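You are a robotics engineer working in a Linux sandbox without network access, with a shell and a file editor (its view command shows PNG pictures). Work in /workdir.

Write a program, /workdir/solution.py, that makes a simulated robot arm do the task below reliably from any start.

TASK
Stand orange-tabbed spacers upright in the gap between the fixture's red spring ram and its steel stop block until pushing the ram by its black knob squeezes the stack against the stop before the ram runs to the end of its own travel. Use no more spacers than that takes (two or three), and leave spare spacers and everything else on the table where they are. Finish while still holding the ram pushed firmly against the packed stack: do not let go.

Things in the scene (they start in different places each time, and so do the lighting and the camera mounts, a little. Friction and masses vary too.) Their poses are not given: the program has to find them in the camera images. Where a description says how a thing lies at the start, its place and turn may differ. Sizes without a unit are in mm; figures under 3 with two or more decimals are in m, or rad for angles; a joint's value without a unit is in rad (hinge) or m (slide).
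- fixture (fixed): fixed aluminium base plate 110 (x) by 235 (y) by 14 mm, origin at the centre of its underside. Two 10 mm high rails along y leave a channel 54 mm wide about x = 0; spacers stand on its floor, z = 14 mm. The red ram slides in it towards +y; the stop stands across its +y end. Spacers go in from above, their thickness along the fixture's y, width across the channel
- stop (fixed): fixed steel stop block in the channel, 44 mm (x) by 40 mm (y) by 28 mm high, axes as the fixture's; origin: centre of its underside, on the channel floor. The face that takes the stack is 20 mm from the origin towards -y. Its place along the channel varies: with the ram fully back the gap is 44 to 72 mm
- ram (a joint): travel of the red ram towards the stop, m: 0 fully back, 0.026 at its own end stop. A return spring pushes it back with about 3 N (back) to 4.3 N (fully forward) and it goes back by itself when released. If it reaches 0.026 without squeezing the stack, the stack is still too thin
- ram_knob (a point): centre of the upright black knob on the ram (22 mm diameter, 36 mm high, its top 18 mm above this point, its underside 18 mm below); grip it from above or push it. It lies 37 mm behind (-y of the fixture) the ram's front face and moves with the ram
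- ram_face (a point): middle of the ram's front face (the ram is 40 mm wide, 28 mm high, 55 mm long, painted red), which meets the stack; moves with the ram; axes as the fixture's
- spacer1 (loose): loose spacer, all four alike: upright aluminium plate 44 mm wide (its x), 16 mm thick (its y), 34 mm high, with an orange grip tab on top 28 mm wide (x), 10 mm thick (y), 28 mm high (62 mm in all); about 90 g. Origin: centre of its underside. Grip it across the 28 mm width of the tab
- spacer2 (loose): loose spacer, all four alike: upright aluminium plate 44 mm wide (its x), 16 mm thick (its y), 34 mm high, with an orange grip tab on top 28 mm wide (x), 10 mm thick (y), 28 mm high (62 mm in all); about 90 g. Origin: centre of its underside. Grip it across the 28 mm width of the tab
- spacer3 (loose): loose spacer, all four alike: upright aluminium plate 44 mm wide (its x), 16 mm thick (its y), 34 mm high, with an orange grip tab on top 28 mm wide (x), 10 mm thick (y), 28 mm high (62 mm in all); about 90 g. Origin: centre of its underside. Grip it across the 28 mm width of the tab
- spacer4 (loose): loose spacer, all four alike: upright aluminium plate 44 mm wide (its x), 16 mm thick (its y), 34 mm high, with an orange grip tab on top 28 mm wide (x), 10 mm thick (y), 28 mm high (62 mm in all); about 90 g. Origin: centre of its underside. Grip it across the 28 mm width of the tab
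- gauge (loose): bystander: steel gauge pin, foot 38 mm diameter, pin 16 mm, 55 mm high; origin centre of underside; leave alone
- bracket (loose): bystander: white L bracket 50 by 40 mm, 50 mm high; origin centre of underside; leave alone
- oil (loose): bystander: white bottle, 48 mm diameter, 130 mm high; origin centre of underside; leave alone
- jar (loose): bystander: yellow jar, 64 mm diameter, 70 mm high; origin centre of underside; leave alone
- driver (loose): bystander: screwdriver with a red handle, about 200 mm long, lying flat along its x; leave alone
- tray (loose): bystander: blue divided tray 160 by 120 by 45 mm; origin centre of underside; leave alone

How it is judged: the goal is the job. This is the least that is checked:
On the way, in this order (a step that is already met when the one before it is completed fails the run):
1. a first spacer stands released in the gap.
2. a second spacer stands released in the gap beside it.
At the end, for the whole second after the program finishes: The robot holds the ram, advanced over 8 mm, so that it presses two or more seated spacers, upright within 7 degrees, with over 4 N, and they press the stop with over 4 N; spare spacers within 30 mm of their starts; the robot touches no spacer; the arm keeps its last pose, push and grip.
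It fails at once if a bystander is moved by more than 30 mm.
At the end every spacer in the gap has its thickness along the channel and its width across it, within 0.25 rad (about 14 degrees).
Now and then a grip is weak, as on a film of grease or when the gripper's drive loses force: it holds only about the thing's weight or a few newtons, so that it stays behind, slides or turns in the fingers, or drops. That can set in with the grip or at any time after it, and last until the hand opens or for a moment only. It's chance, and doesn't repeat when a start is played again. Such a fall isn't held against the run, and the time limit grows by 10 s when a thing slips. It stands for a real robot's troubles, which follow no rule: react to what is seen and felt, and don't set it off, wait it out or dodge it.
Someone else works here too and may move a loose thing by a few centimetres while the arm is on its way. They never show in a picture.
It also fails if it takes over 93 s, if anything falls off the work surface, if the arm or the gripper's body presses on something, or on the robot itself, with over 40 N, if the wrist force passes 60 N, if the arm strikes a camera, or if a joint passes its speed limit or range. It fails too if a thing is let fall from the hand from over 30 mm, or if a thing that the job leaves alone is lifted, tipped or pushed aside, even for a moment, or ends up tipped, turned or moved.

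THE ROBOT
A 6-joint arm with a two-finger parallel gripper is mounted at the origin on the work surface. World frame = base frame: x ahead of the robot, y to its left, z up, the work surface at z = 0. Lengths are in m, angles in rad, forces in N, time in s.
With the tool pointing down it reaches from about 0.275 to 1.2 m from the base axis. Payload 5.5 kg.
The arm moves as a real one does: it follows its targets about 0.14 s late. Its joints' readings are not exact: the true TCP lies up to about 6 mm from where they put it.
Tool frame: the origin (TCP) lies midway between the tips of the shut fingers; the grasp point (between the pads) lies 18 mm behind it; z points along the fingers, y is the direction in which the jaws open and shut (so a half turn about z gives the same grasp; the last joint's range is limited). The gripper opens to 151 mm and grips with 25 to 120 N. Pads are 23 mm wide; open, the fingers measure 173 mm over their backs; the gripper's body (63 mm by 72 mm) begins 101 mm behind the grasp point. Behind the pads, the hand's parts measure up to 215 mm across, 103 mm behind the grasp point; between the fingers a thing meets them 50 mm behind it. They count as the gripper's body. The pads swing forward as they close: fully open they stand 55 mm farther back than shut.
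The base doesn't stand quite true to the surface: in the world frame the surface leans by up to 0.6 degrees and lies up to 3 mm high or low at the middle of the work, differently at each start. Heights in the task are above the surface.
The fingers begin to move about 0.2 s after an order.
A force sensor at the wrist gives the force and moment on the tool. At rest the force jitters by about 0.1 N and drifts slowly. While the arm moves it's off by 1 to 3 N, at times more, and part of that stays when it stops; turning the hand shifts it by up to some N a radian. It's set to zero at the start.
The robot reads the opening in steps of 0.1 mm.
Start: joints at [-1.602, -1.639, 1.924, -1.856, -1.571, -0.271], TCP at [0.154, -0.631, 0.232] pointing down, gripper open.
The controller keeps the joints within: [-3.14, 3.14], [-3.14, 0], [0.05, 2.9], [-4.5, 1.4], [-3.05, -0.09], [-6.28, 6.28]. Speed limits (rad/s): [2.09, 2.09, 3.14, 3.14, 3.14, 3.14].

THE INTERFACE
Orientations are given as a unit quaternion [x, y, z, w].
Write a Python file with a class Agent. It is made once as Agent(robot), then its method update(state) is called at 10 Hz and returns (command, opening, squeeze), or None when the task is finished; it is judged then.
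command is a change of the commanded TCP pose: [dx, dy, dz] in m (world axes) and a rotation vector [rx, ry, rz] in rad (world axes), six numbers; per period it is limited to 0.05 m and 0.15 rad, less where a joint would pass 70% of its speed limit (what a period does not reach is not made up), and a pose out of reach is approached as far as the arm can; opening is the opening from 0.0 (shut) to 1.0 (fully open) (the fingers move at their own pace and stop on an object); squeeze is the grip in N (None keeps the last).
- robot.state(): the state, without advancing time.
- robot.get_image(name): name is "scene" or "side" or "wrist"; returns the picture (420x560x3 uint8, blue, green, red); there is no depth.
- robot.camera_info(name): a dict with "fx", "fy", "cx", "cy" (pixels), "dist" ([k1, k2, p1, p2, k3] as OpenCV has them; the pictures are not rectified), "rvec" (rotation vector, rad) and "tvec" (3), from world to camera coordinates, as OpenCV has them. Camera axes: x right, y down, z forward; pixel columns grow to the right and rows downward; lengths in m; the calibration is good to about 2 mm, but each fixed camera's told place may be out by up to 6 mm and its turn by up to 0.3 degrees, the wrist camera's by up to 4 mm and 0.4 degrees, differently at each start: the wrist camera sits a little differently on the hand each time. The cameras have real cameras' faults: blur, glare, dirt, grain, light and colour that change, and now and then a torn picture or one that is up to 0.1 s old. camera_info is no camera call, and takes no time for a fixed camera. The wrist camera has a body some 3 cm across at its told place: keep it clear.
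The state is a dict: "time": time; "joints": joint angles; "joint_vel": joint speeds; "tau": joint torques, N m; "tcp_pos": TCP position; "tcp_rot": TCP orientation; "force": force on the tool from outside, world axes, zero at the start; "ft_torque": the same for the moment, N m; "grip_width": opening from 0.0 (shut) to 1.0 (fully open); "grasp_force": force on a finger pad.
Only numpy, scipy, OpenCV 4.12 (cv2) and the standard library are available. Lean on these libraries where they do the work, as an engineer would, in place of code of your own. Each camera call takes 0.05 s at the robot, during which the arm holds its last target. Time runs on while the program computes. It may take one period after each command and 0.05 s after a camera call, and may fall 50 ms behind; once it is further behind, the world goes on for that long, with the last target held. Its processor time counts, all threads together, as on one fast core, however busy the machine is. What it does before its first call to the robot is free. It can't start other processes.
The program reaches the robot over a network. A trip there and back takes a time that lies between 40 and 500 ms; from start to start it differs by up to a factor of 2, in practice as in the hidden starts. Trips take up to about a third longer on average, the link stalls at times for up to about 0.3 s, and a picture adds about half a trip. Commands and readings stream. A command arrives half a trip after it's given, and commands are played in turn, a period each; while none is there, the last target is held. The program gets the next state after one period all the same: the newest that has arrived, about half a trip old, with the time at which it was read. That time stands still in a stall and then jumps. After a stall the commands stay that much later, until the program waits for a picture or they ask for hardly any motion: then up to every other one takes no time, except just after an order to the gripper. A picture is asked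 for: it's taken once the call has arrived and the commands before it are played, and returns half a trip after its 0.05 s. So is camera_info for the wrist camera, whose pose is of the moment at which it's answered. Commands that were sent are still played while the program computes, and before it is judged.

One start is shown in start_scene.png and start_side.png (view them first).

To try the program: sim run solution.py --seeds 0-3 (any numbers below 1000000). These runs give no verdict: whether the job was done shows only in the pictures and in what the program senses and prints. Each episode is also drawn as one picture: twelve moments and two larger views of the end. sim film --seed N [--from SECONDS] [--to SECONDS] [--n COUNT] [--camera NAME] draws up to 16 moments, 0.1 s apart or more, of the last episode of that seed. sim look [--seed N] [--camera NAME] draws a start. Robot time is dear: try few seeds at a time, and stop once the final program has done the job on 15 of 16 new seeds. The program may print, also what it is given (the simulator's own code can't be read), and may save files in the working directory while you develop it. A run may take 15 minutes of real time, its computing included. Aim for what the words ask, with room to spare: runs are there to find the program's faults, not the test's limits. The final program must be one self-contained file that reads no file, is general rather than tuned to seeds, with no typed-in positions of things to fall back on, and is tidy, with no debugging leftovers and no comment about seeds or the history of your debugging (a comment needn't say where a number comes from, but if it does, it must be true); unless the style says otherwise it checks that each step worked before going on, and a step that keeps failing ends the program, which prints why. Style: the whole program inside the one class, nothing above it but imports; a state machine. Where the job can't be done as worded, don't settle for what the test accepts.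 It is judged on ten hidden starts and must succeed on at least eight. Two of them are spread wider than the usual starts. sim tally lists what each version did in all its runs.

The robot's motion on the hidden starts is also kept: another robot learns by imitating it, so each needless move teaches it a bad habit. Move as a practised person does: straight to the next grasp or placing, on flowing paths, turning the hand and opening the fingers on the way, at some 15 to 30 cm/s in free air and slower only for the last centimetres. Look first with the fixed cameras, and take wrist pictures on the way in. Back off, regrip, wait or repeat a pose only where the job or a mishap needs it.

View /workdir/start_scene.png

View /workdir/start_side.png

```bash
cd /workdir; ls -la; sim --help; sim run --help; sim look --help; sim film --help; nproc; python3 -V
```

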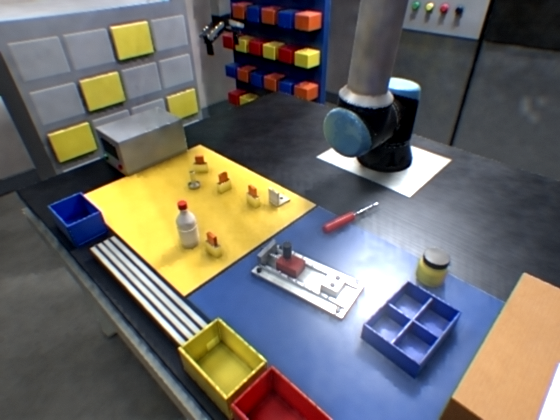

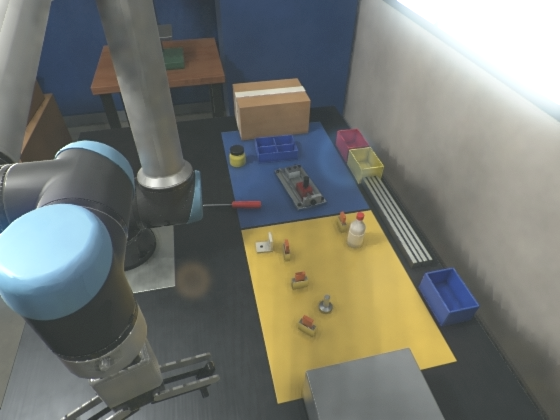

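```text
total 596
drwxr-xr-x  3 agent agent   4096 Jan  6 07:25 .
drwxr-xr-x 23 root  root    4096 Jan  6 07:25 ..
drwxr-xr-x  2 agent agent   4096 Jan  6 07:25 pics
-rw-r--r--  1 agent agent 319532 Jan  1  1970 start_scene.png
-rw-r--r--  1 agent agent 270349 Jan  1  1970 start_side.png
usage: sim [-h] {run,look,film,tally} ...

positional arguments:
  {run,look,film,tally}

options:
  -h, --help            show this help message and exit
usage: sim run [-h] [--seeds SEEDS] [--film] program

positional arguments:
  program

options:
  -h, --help     show this help message and exit
  --seeds SEEDS
  --film
usage: sim look [-h] [--seed SEED] [--camera CAMERA]

options:
  -h, --help       show this help message and exit
  --seed SEED
  --camera CAMERA
usage: sim film [-h] [--seed SEED] [--from START] [--to STOP] [--n N]
                [--camera CAMERA]

options:
  -h, --help       show this help message and exit
  --seed SEED
  --from START
  --to STOP
  --n N
  --camera CAMERA
4
Python 3.13.15
```

```bash
cd /workdir; for s in 1 2 3; do sim look --seed $s; done; sim look --seed 1 --camera wrist; ls pics; sim tally; python3 -c "import cv2,scipy,numpy;print(cv2.__version__,scipy.__version__,numpy.__version__)"; python3 -c "import matplotlib"
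```

```text
picture: /workdir/pics/look_1.png
picture: /workdir/pics/look_2.png
picture: /workdir/pics/look_3.png
picture: /workdir/pics/look_4.png
look_1.png
look_2.png
look_3.png
look_4.png
no runs yet
4.12.0 1.16.1 2.3.5
Traceback (most recent call last):
  File "<string>", line 1, in <module>
    import matplotlib
ModuleNotFoundError: No module named 'matplotlib'
```

View /workdir/pics/look_1.png

View /workdir/pics/look_2.png

View /workdir/pics/look_3.png

View /workdir/pics/look_4.png

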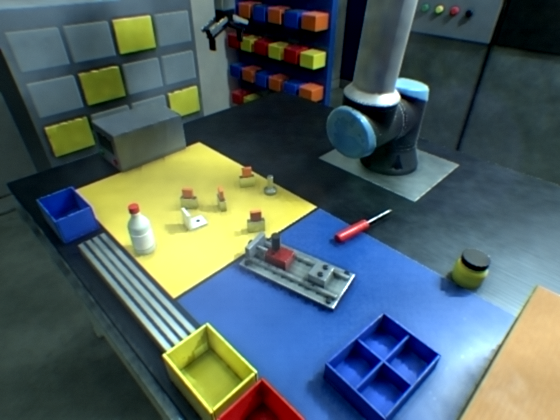

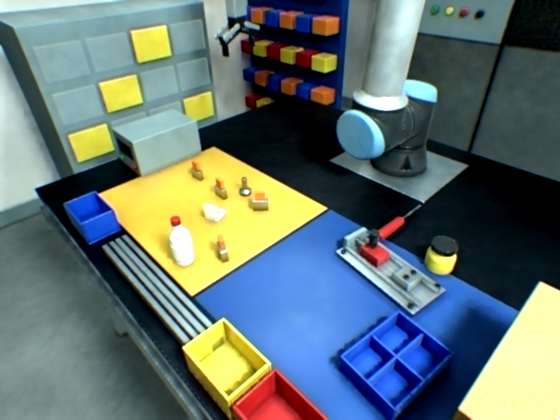

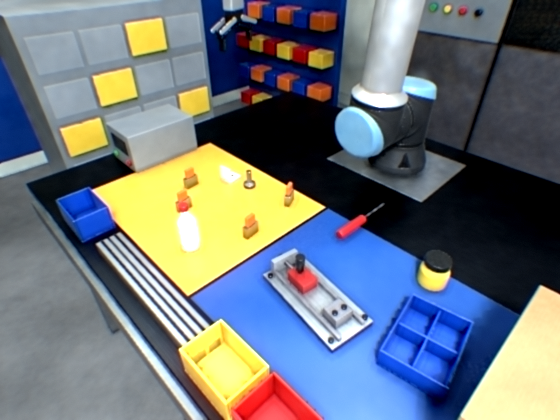

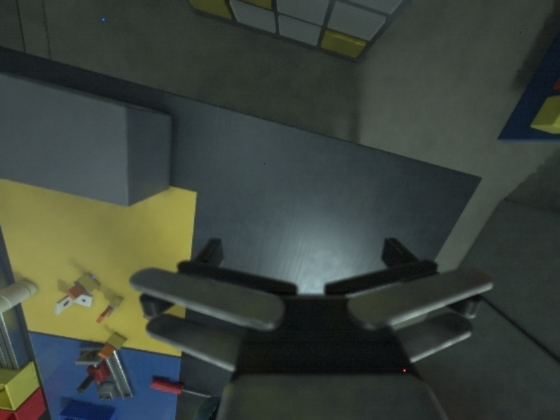

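```bash
cd /workdir; mkdir -p dev data; cat > dev/probe.py <<'E'
import numpy as np, cv2, pickle, time, os
class Agent:
    def __init__(s, robot):
        s.r=robot
    def update(s, st):
        print(st)
        d={}
        for n in ("scene","side","wrist"):
            t=s.r.state()['time']
            d[n]=(s.r.get_image(n), s.r.camera_info(n)); print(n,d[n][1],t,s.r.state()['time'])
        d['st']=st
        print(os.getcwd())
        k=len([f for f in os.listdir('/workdir/data') if f.startswith('p')])
        pickle.dump(d,open('/workdir/data/p%d.pkl'%k,'wb'))
        return None
E
sim run dev/probe.py --seeds 1; ls data
```

```text
seed 1: ran (1.81 s)
  peaks (forces smoothed over 0.04 s; joint_speed as a share of its limit): {'wrist_N': 0.05, 'joint_speed': 0.0}
  printed:
    {'time': 0.0, 'joints': array([-1.60199937, -1.63869804,  1.92420066, -1.85630287, -1.57079882,
           -0.27099798]), 'joint_vel': array([-0.00022243,  0.00039046, -0.0013132 ,  0.00020563,  0.00075939,
            0.00082189]), 'tau': array([ 3.71888289e-01, -4.03317282e+01, -4.72566257e+01, -4.55273408e+00,
            3.24337357e-02,  6.18096190e-03]), 'tcp_pos': array([ 0.15437514, -0.63141939,  0.23200955]), 'tcp_rot': array([ 7.86607727e-01, -6.17453062e-01,  1.56293120e-07,  2.31885134e-06]), 'force': array([0., 0., 0.]), 'ft_torque': array([0.00644121, 0.00429389, 0.00242712]), 'grasp_force': 0.0, 'grip_width': 0.9998209549071619}
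    scene {'fx': 373.12333333333333, 'fy': 373.12333333333333, 'cx': 279.5, 'cy': 209.5, 'dist': array([-0.05,  0.06,  0.  ,  0.  ,  0.  ]), 'rvec': array([ 0.96050159,  2.33666542, -1.17137352]), 'tvec': array([ 0.36479937, -0.16533089,  1.24839703])} 0.0 0.1083
    side {'fx': 379.715, 'fy': 379.2775, 'cx': 279.8675, 'cy': 208.49375, 'dist': array([-0.05389,  0.05909, -0.00084,  0.00067, -0.01916]), 'rvec': array([ 2.30967253, -0.36028412,  0.11494623]), 'tvec': array([-0.50416481,  0.1550357 ,  1.15346346])} 0.1083 0.2667
    wrist {'fx': 203.3990115321252, 'fy': 203.3228995057661, 'cx': 287.7339373970346, 'cy': 213.59621087314665, 'dist': array([0., 0., 0., 0., 0.]), 'rvec': array([-0.36212116,  3.02650255,  0.55922004]), 'tvec': array([0.01853456, 0.53517924, 0.69094309])} 0.2667 0.4833
    /workdir
1 run
p0.pkl
```

```bash
cd /workdir; cat > dev/a.py <<'E'
import pickle,numpy as np,cv2
from scipy.spatial.transform import Rotation as R
np.set_printoptions(precision=4,suppress=True)
d=pickle.load(open('data/p0.pkl','rb'))
st=d['st'];Rt=R.from_quat(st['tcp_rot']).as_matrix();print(Rt)
for n in("scene","side","wrist"):
    c=d[n][1];Rc=R.from_rotvec(c['rvec']).as_matrix();p=-Rc.T@c['tvec'];print(n,p,Rc[2])
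print(Rt.T@(p-st['tcp_pos']));print(Rt.T@Rc.T)
# top-down
for n in("scene","side"):
    im,c=d[n]
    xs=np.arange(0.1,1.1,0.001);ys=np.arange(-.6,.6,0.001)
    X,Y=np.meshgrid(xs,ys[::-1]);P=np.stack([X,Y,0*X],-1).reshape(-1,3)
    K=np.array([[c['fx'],0,c['cx']],[0,c['fy'],c['cy']],[0,0,1]])
    uv=cv2.projectPoints(P,c['rvec'],c['tvec'],K,c['dist'])[0].reshape(*X.shape,2).astype('f4')
    o=cv2.remap(im,uv[...,0],uv[...,1],cv2.INTER_CUBIC)
    for k in range(0,1200,100): cv2.line(o,(0,k),(1000,k),(255,255,255));cv2.line(o,(k,0),(k,1200),(255,255,255))
    d[n]=o
cv2.imwrite('pics/t.png',cv2.resize(np.hstack([d['scene'],d['side']]),None,fx=.8,fy=.8))
E
python3 dev/a.py
```

View /workdir/pics/t.png

```text
[[ 0.2375 -0.9714 -0.    ]
 [-0.9714 -0.2375 -0.    ]
 [ 0.      0.     -1.    ]]
scene [1.0429 0.5155 0.6045] [-0.5742 -0.5632 -0.5943]
side [ 0.294  -0.8487  0.8955] [ 0.1927  0.6959 -0.6918]
wrist [ 0.1939 -0.7213  0.4541] [-0.0838  0.3473 -0.934 ]
[ 0.0967 -0.017  -0.2221]
[[-0.0017 -0.934  -0.3573]
 [ 1.     -0.0014 -0.0011]
 [ 0.0005 -0.3573  0.934 ]]
```

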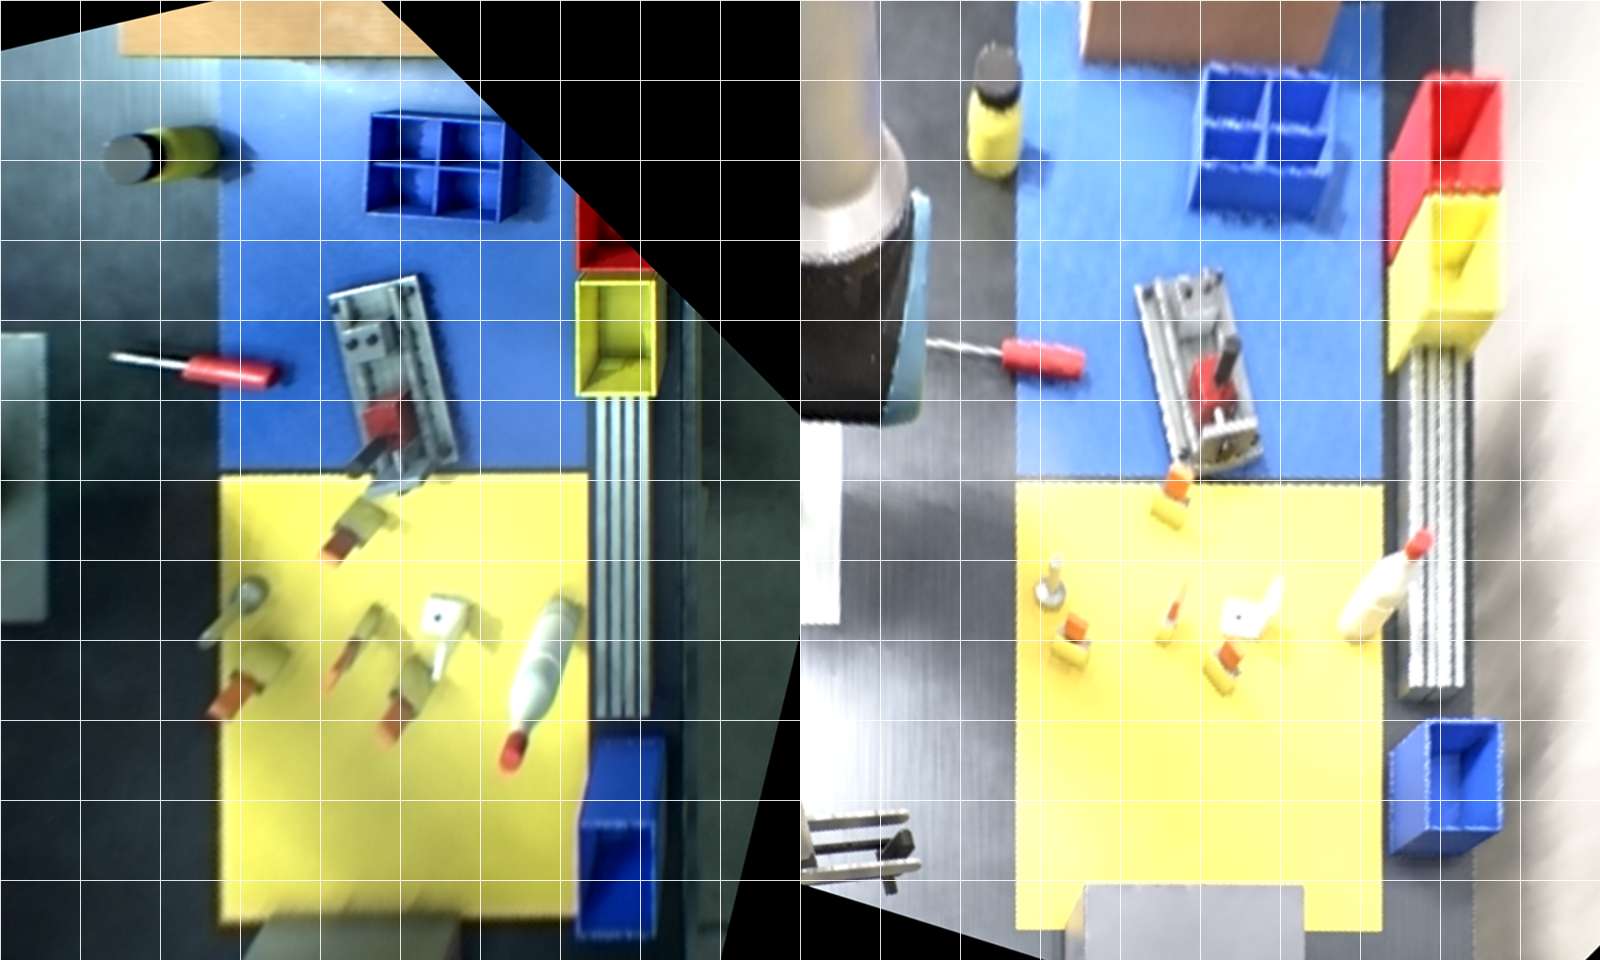

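```bash
cd /workdir; sed -i 's/        print(st)//; s/; print(n,d\[n\].*$//; s/print(os.getcwd())/print(s.r.state()["time"])/' dev/probe.py
sed -i "s|k=len.*|k=int(abs(d['scene'][1]['tvec'][0])*1e7)|" dev/probe.py; mv data/p0.pkl data/p_1.pkl
for s in 0 2 3 4 5 6 7 8 9 10 11; do sim run dev/probe.py --seeds $s | tr '\n' ' '; echo; mv data/p[0-9]*.pkl data/p_$s.pkl; done
cat > dev/a.py <<'E'
import pickle,numpy as np,cv2
from scipy.spatial.transform import Rotation as R
np.set_printoptions(precision=4,suppress=True)
A=[];B=[]
for s in range(12):
    d=pickle.load(open(f'data/p_{s}.pkl','rb'))
    st=d['st'];Rt=R.from_quat(st['tcp_rot']).as_matrix()
    c=d['wrist'][1];Rc=R.from_rotvec(c['rvec']).as_matrix();p=-Rc.T@c['tvec']
    print(s,Rt.T@(p-st['tcp_pos']),R.from_matrix(Rt.T@Rc.T).as_rotvec(),c['fx'],c['cx'],st['tcp_pos'])
    A.append(d['scene'][0][120:360,120:460]);B.append(d['side'][0][130:370,160:500])
for n,L in(('a',A),('b',B)):
    cv2.imwrite(f'pics/{n}.png',cv2.resize(np.vstack([np.hstack(L[i:i+3]) for i in range(0,12,3)]),None,fx=1.7,fy=1.7,interpolation=cv2.INTER_CUBIC))
E
python3 dev/a.py
```

View /workdir/pics/a.png

View /workdir/pics/b.png

```text
seed 0: ran (1.86 s)   peaks (forces smoothed over 0.04 s; joint_speed as a share of its limit): {'wrist_N': 0.04, 'joint_speed': 0.0}   printed:     0.525 1 run 
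seed 2: ran (1.72 s)   peaks (forces smoothed over 0.04 s; joint_speed as a share of its limit): {'wrist_N': 0.03, 'joint_speed': 0.0}   printed:     0.4 1 run 
seed 3: ran (1.73 s)   peaks (forces smoothed over 0.04 s; joint_speed as a share of its limit): {'wrist_N': 0.05, 'joint_speed': 0.0}   printed:     0.4083 1 run 
seed 4: ran (1.82 s)   peaks (forces smoothed over 0.04 s; joint_speed as a share of its limit): {'wrist_N': 0.06, 'joint_speed': 0.0}   printed:     0.4833 1 run 
seed 5: ran (1.71 s)   peaks (forces smoothed over 0.04 s; joint_speed as a share of its limit): {'wrist_N': 0.03, 'joint_speed': 0.0}   printed:     0.3833 1 run 
seed 6: ran (1.74 s)   peaks (forces smoothed over 0.04 s; joint_speed as a share of its limit): {'wrist_N': 0.03, 'joint_speed': 0.0}   printed:     0.4167 1 run 
seed 7: ran (1.68 s)   peaks (forces smoothed over 0.04 s; joint_speed as a share of its limit): {'wrist_N': 0.03, 'joint_speed': 0.0}   printed:     0.3667 1 run 
seed 8: ran (1.72 s)   peaks (forces smoothed over 0.04 s; joint_speed as a share of its limit): {'wrist_N': 0.05, 'joint_speed': 0.0}   printed:     0.4 1 run 
seed 9: ran (1.76 s)   peaks (forces smoothed over 0.04 s; joint_speed as a share of its limit): {'wrist_N': 0.04, 'joint_speed': 0.0}   printed:     0.4333 1 run 
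seed 10: ran (1.68 s)   peaks (forces smoothed over 0.04 s; joint_speed as a share of its limit): {'wrist_N': 0.06, 'joint_speed': 0.0}   printed:     0.3583 1 run 
seed 11: ran (1.69 s)   peaks (forces smoothed over 0.04 s; joint_speed as a share of its limit): {'wrist_N': 0.06, 'joint_speed': 0.0}   printed:     0.375 1 run 
0 [ 0.0967 -0.017  -0.2221] [-0.2861 -0.2874  1.5533] 203.3990115321252 287.7339373970346 [ 0.1544 -0.6314  0.232 ]
1 [ 0.0967 -0.017  -0.2221] [-0.2861 -0.2874  1.5533] 203.3990115321252 287.7339373970346 [ 0.1544 -0.6314  0.232 ]
2 [ 0.0967 -0.017  -0.2221] [-0.2861 -0.2874  1.5533] 203.3990115321252 287.7339373970346 [ 0.1544 -0.6314  0.232 ]
3 [ 0.0967 -0.017  -0.2221] [-0.2861 -0.2874  1.5533] 203.3990115321252 287.7339373970346 [ 0.1544 -0.6314  0.232 ]
4 [ 0.0967 -0.017  -0.2221] [-0.2861 -0.2874  1.5533] 203.3990115321252 287.7339373970346 [ 0.1544 -0.6314  0.232 ]
5 [ 0.0967 -0.017  -0.2221] [-0.2861 -0.2874  1.5533] 203.3990115321252 287.7339373970346 [ 0.1544 -0.6314  0.232 ]
6 [ 0.0967 -0.017  -0.2221] [-0.2861 -0.2874  1.5533] 203.3990115321252 287.7339373970346 [ 0.1544 -0.6314  0.232 ]
7 [ 0.0967 -0.017  -0.2221] [-0.2861 -0.2874  1.5533] 203.3990115321252 287.7339373970346 [ 0.1544 -0.6314  0.232 ]
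8 [ 0.0967 -0.017  -0.2221] [-0.2861 -0.2874  1.5533] 203.3990115321252 287.7339373970346 [ 0.1544 -0.6314  0.232 ]
9 [ 0.0967 -0.017  -0.2221] [-0.2861 -0.2874  1.5533] 203.3990115321252 287.7339373970346 [ 0.1544 -0.6314  0.232 ]
10 [ 0.0967 -0.017  -0.2221] [-0.2861 -0.2874  1.5533] 203.3990115321252 287.7339373970346 [ 0.1544 -0.6314  0.232 ]
11 [ 0.0967 -0.017  -0.2221] [-0.2861 -0.2874  1.5533] 203.3990115321252 287.7339373970346 [ 0.1544 -0.6314  0.232 ]
```

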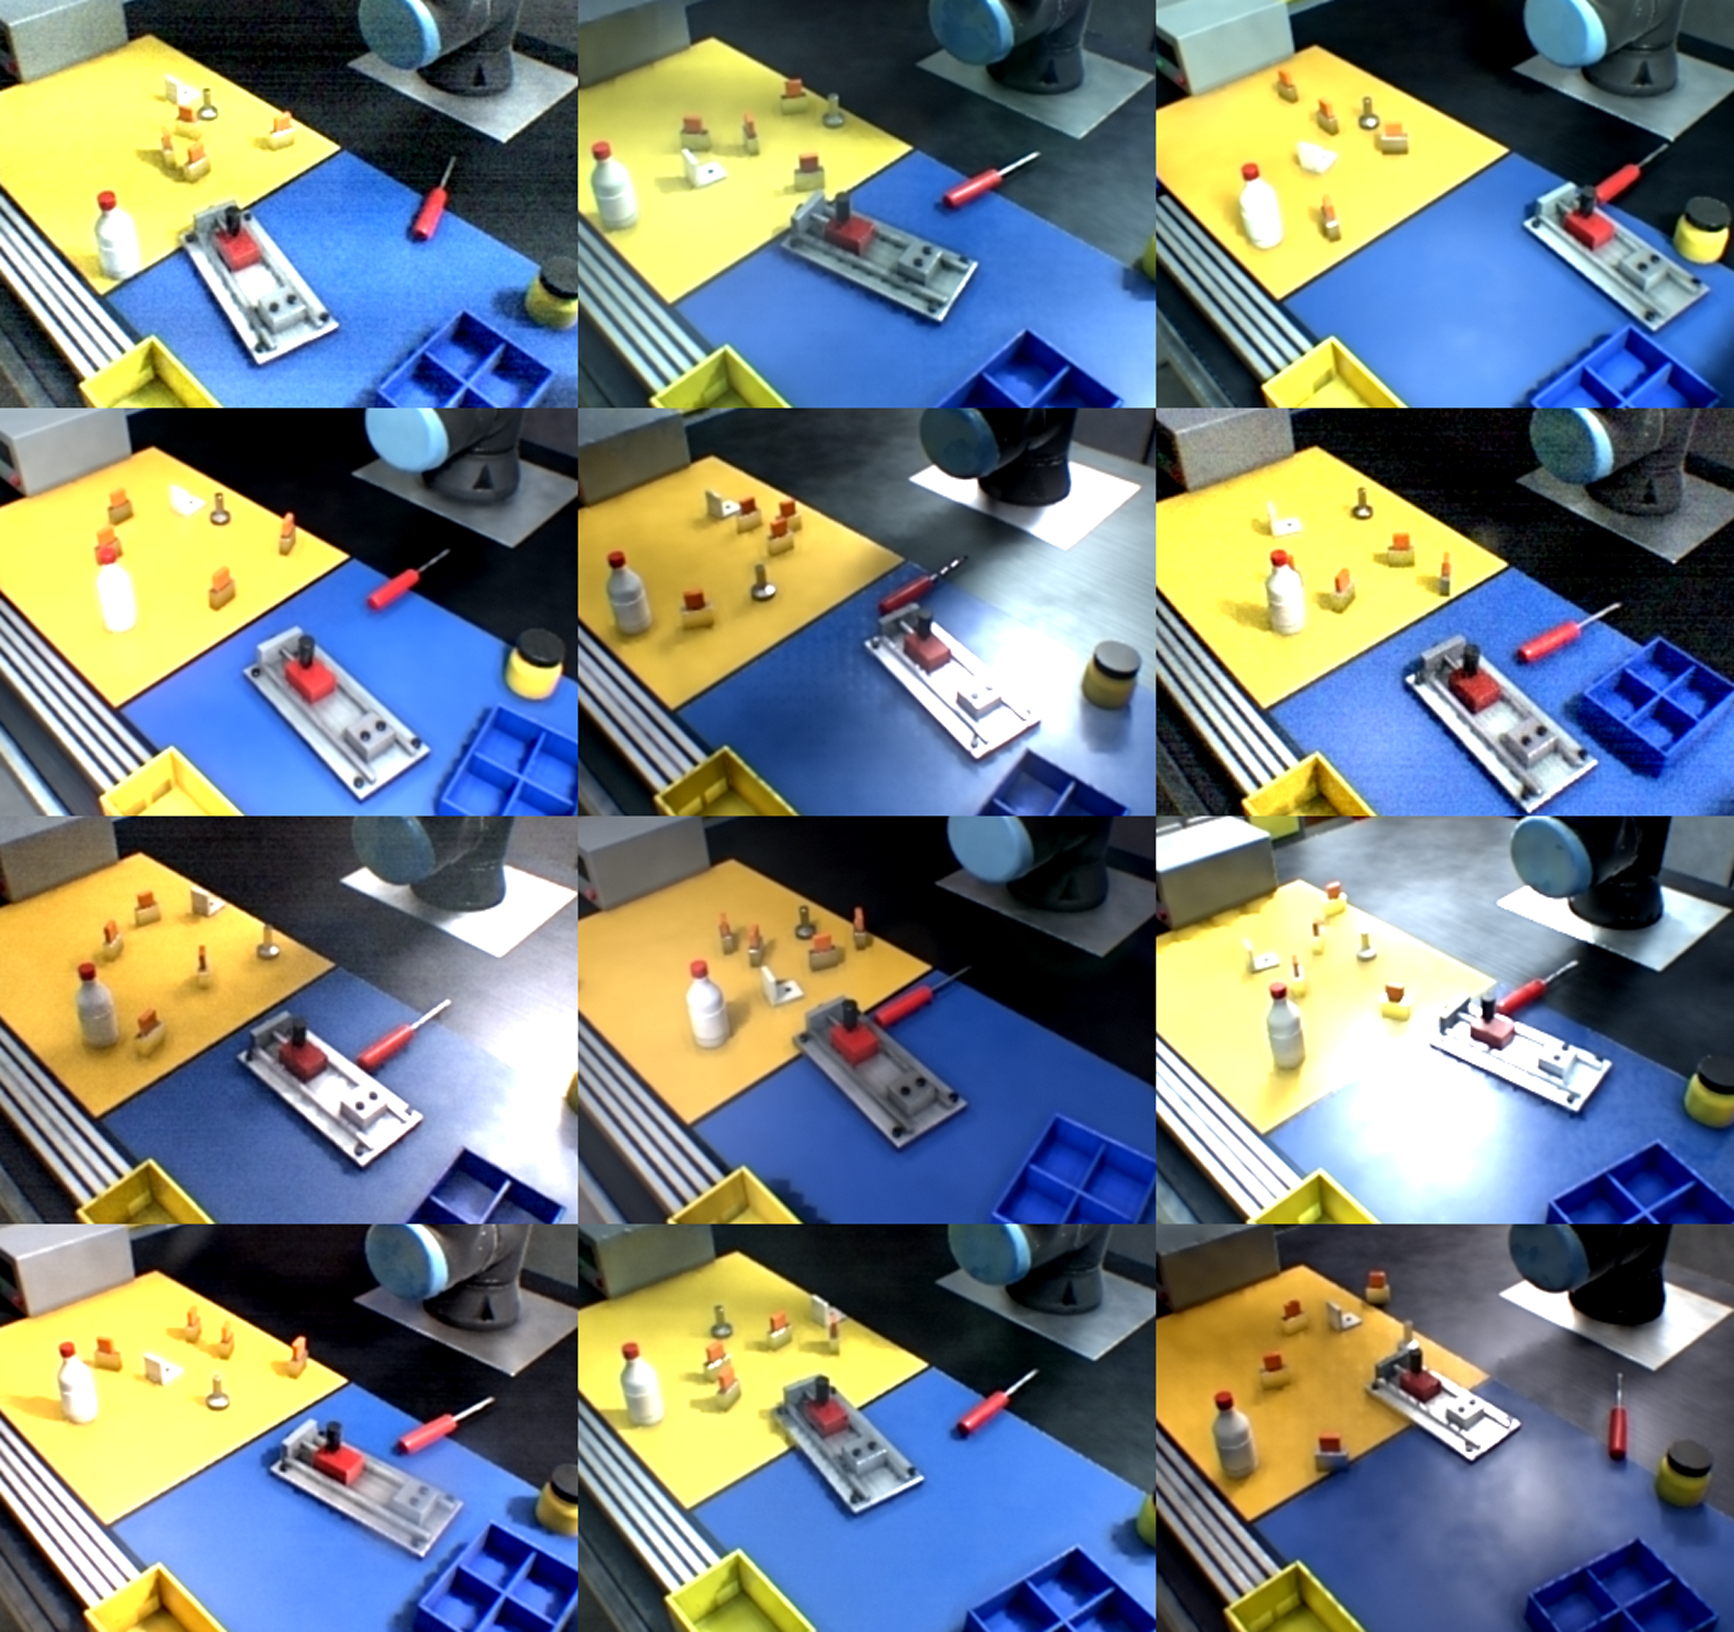

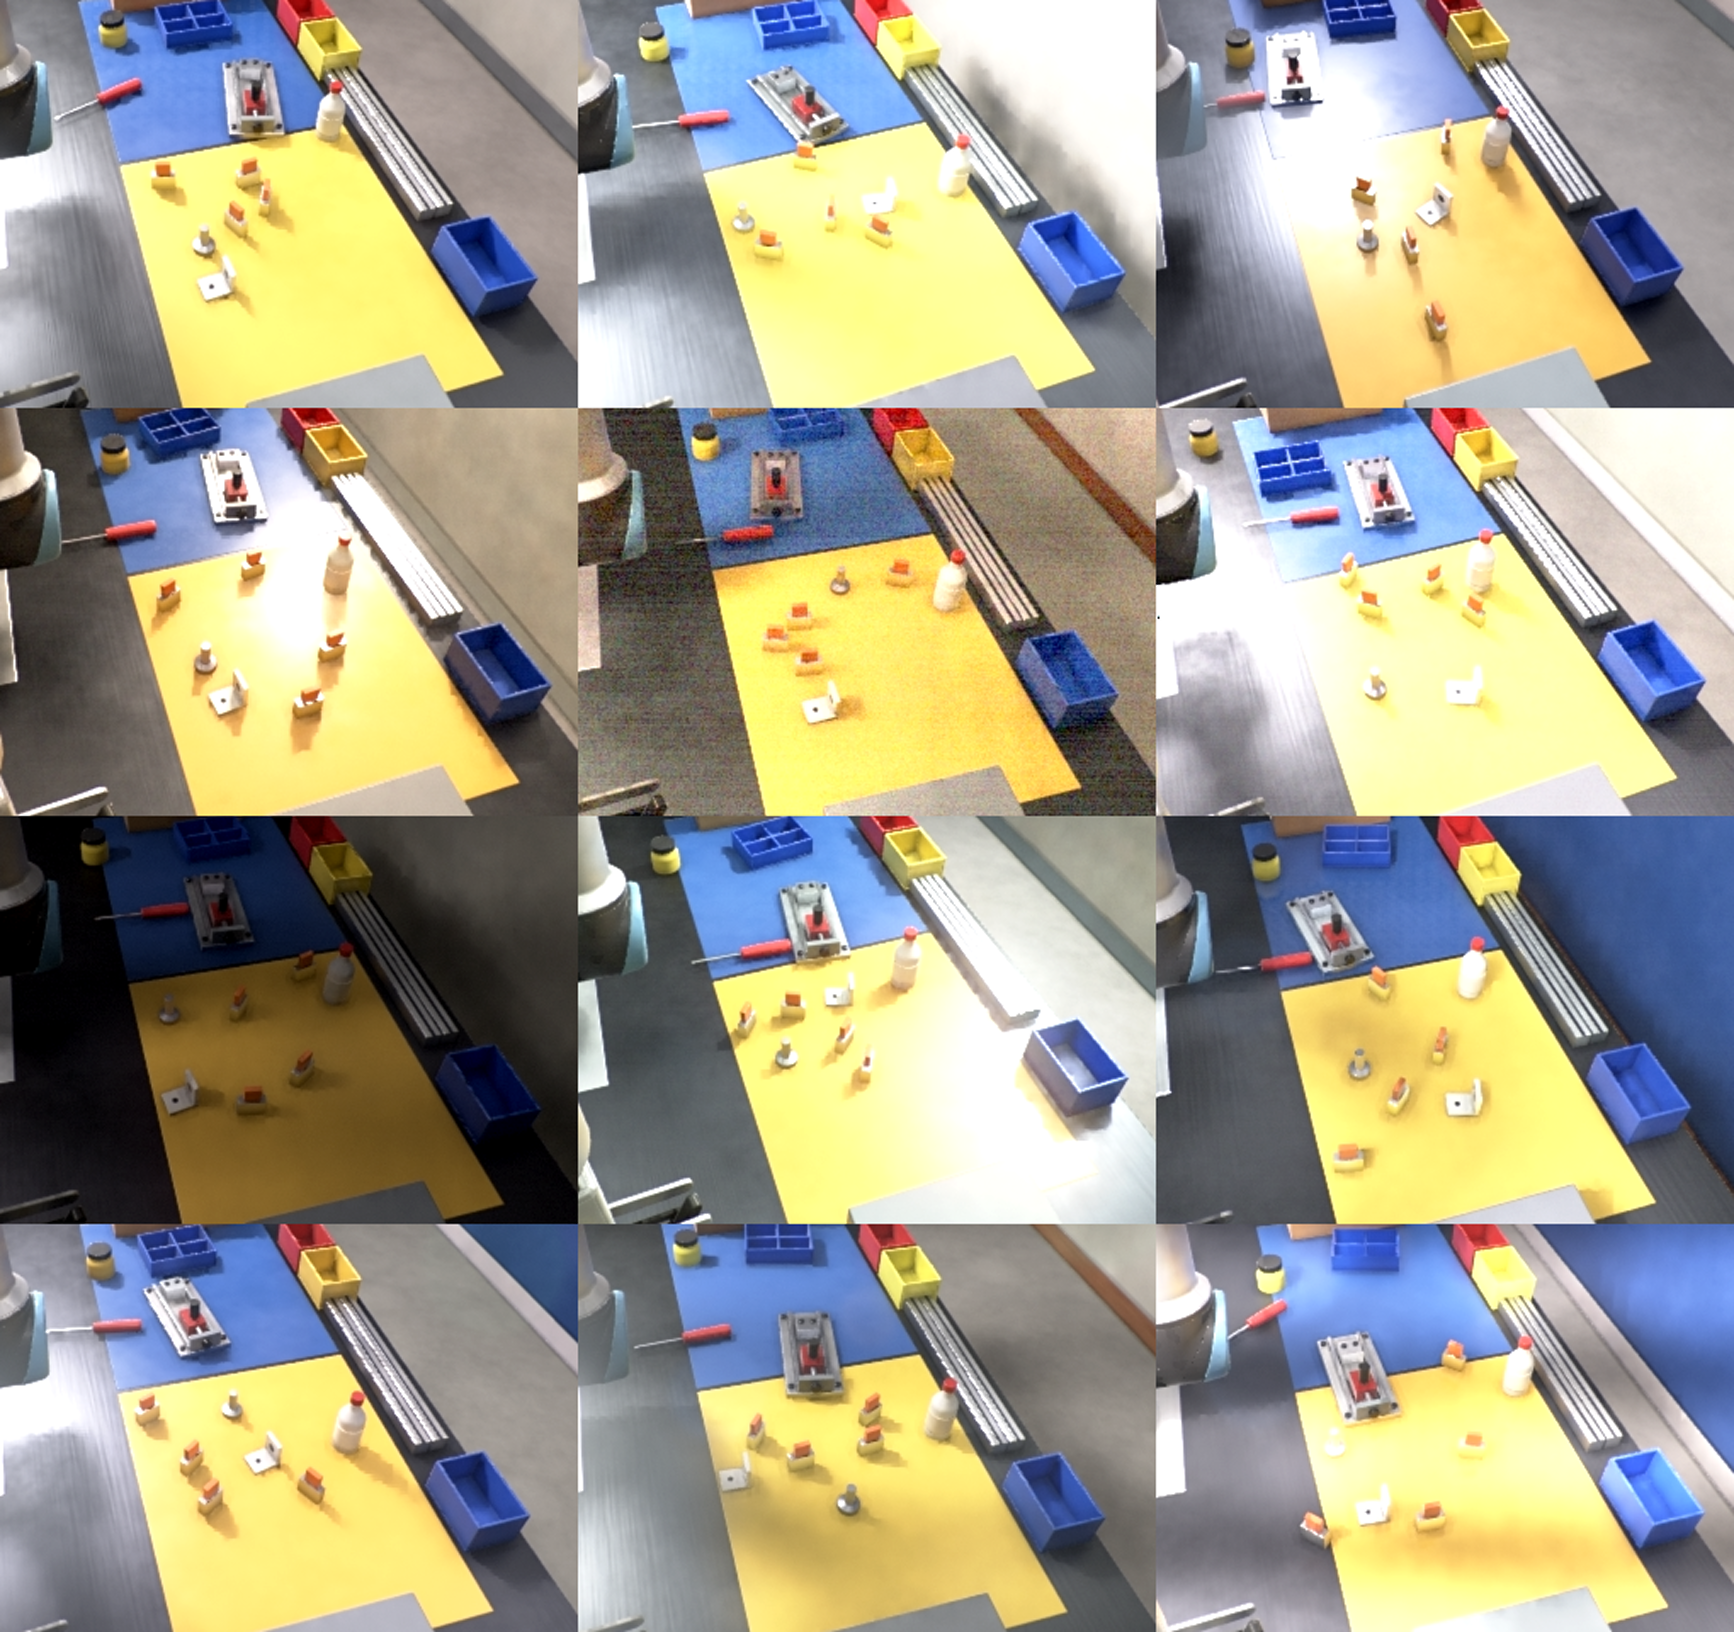

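```bash
cd /workdir; cat > dev/b.py <<'E'
import pickle,numpy as np,cv2
from scipy.spatial.transform import Rotation as R
np.set_printoptions(precision=4,suppress=True)
A=[];B=[]
def red(im):
    f=cv2.GaussianBlur(im.astype('f4'),(0,0),1.0)
    r=np.log((f[...,2]+20)/(np.maximum(f[...,1],f[...,0])+20))
    r=np.maximum(r,0)
    return cv2.morphologyEx(r,cv2.MORPH_TOPHAT,np.ones((25,25),'u1'))
for s in range(12):
    d=pickle.load(open(f'data/p_{s}.pkl','rb'))
    A.append(red(d['scene'][0])[120:360,120:460]);B.append(red(d['side'][0])[130:370,160:500])
L=A+B
cv2.imwrite(f'pics/a.png',cv2.applyColorMap(np.clip(np.vstack([np.hstack(L[i:i+4]) for i in range(0,24,4)])*255,0,255).astype('u1'),cv2.COLORMAP_TURBO))
E
python3 dev/b.py
cat > dev/explore.py <<'E'
import numpy as np, cv2, pickle
from scipy.spatial.transform import Rotation as R
class Agent:
    def __init__(s, robot):
        s.r=robot; s.g=s.run(); s.log=[]; s.tr=[]
    def update(s, st):
        s.st=st; s.tr.append(st)
        return next(s.g,None)
    def go(s,p,yaw,op,T):
        Rg=R.from_euler('z',yaw)*R.from_euler('x',np.pi)
        dp=np.array(p)-s.p; dr=(Rg*s.R.inv()).as_rotvec()
        n=int(T*10); u=np.linspace(0,1,n+1); u=u**3*(10-15*u+6*u*u)
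        for k in np.diff(u): yield np.r_[dp*k,dr*k],op,40
        s.p=np.array(p);s.R=Rg
        for k in range(4): yield np.zeros(6),op,40
        im=s.r.get_image('wrist'); st=s.r.state(); s.log.append((im,s.r.camera_info('wrist'),st,s.p))
    def run(s):
        s.p=s.st['tcp_pos'].copy(); s.R=R.from_quat(s.st['tcp_rot'])
        y=-np.pi/2+0.3
        yield from s.go([.56,-.2,.2],y,.4,2.5)
        yield from s.go([.55,-.05,.11],y,.4,1.5)
        yield from s.go([.59,.13,.16],y,.4,1.5)
        yield from s.go([.59,.13,.11],y,.19,1)
        yield from s.go([.59,.13,.11],y,0,1)
        yield from s.go([.59,.13,.11],y+np.pi/2,.3,2)
        for n in('scene','side'): s.log.append((s.r.get_image(n),s.r.camera_info(n),s.r.state(),s.p))
        pickle.dump((s.log,s.tr),open('/workdir/data/e.pkl','wb'))
E
sim run dev/explore.py --seeds 1
python3 - <<'E'
import pickle,cv2,numpy as np
L,tr=pickle.load(open('/workdir/data/e.pkl','rb'))
for l in L: print(l[2]['tcp_pos']-l[3],l[2]['grip_width'],l[2]['force'])
I=[cv2.resize(l[0][60:360,130:450],None,fx=2,fy=2,interpolation=cv2.INTER_CUBIC) for l in L]
cv2.imwrite('/workdir/pics/b.png',np.vstack([np.hstack(I[:3]),np.hstack(I[3:6])]))
E
```

View /workdir/pics/a.png

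View /workdir/pics/b.png

```text
seed 1: ran (14.8 s)
  peaks (forces smoothed over 0.04 s; joint_speed as a share of its limit): {'wrist_N': 1.12, 'joint_speed': 0.46}
seed 1 drawn, picture: /workdir/pics/film_13_1.png
1 run
[-2.84460472e-06 -4.15479657e-07  3.80695180e-07] 0.4000862068965518 [-0.07815468  0.16118348 -0.16004946]
[-4.28485624e-06 -1.16331846e-06 -9.10178714e-07] 0.4000862068965518 [0.17890905 0.07384883 0.07531297]
[-3.68316063e-06 -3.22599689e-06 -1.85856805e-06] 0.4000862068965518 [ 0.29262745  0.01232761 -0.05214937]
[1.23955320e-06 4.54916044e-07 2.77026888e-06] 0.19017904509283823 [0.0883157  0.00836989 0.15948542]
[-3.53531749e-06  1.45392756e-07  6.18422122e-07] -0.0 [0.08355546 0.21306205 0.24559252]
[ 9.12410091e-07 -3.36253427e-06  4.35699423e-06] 0.2998673740053051 [0.04045986 0.91804949 0.41505696]
[-1.40162194e-06  3.37334761e-06 -9.89961902e-07] 0.2998673740053051 [0.16009261 1.05646057 0.1667891 ]
[-1.17695106e-06  2.76109752e-06 -3.03182680e-07] 0.2998673740053051 [0.17815305 1.04298402 0.31006609]
```

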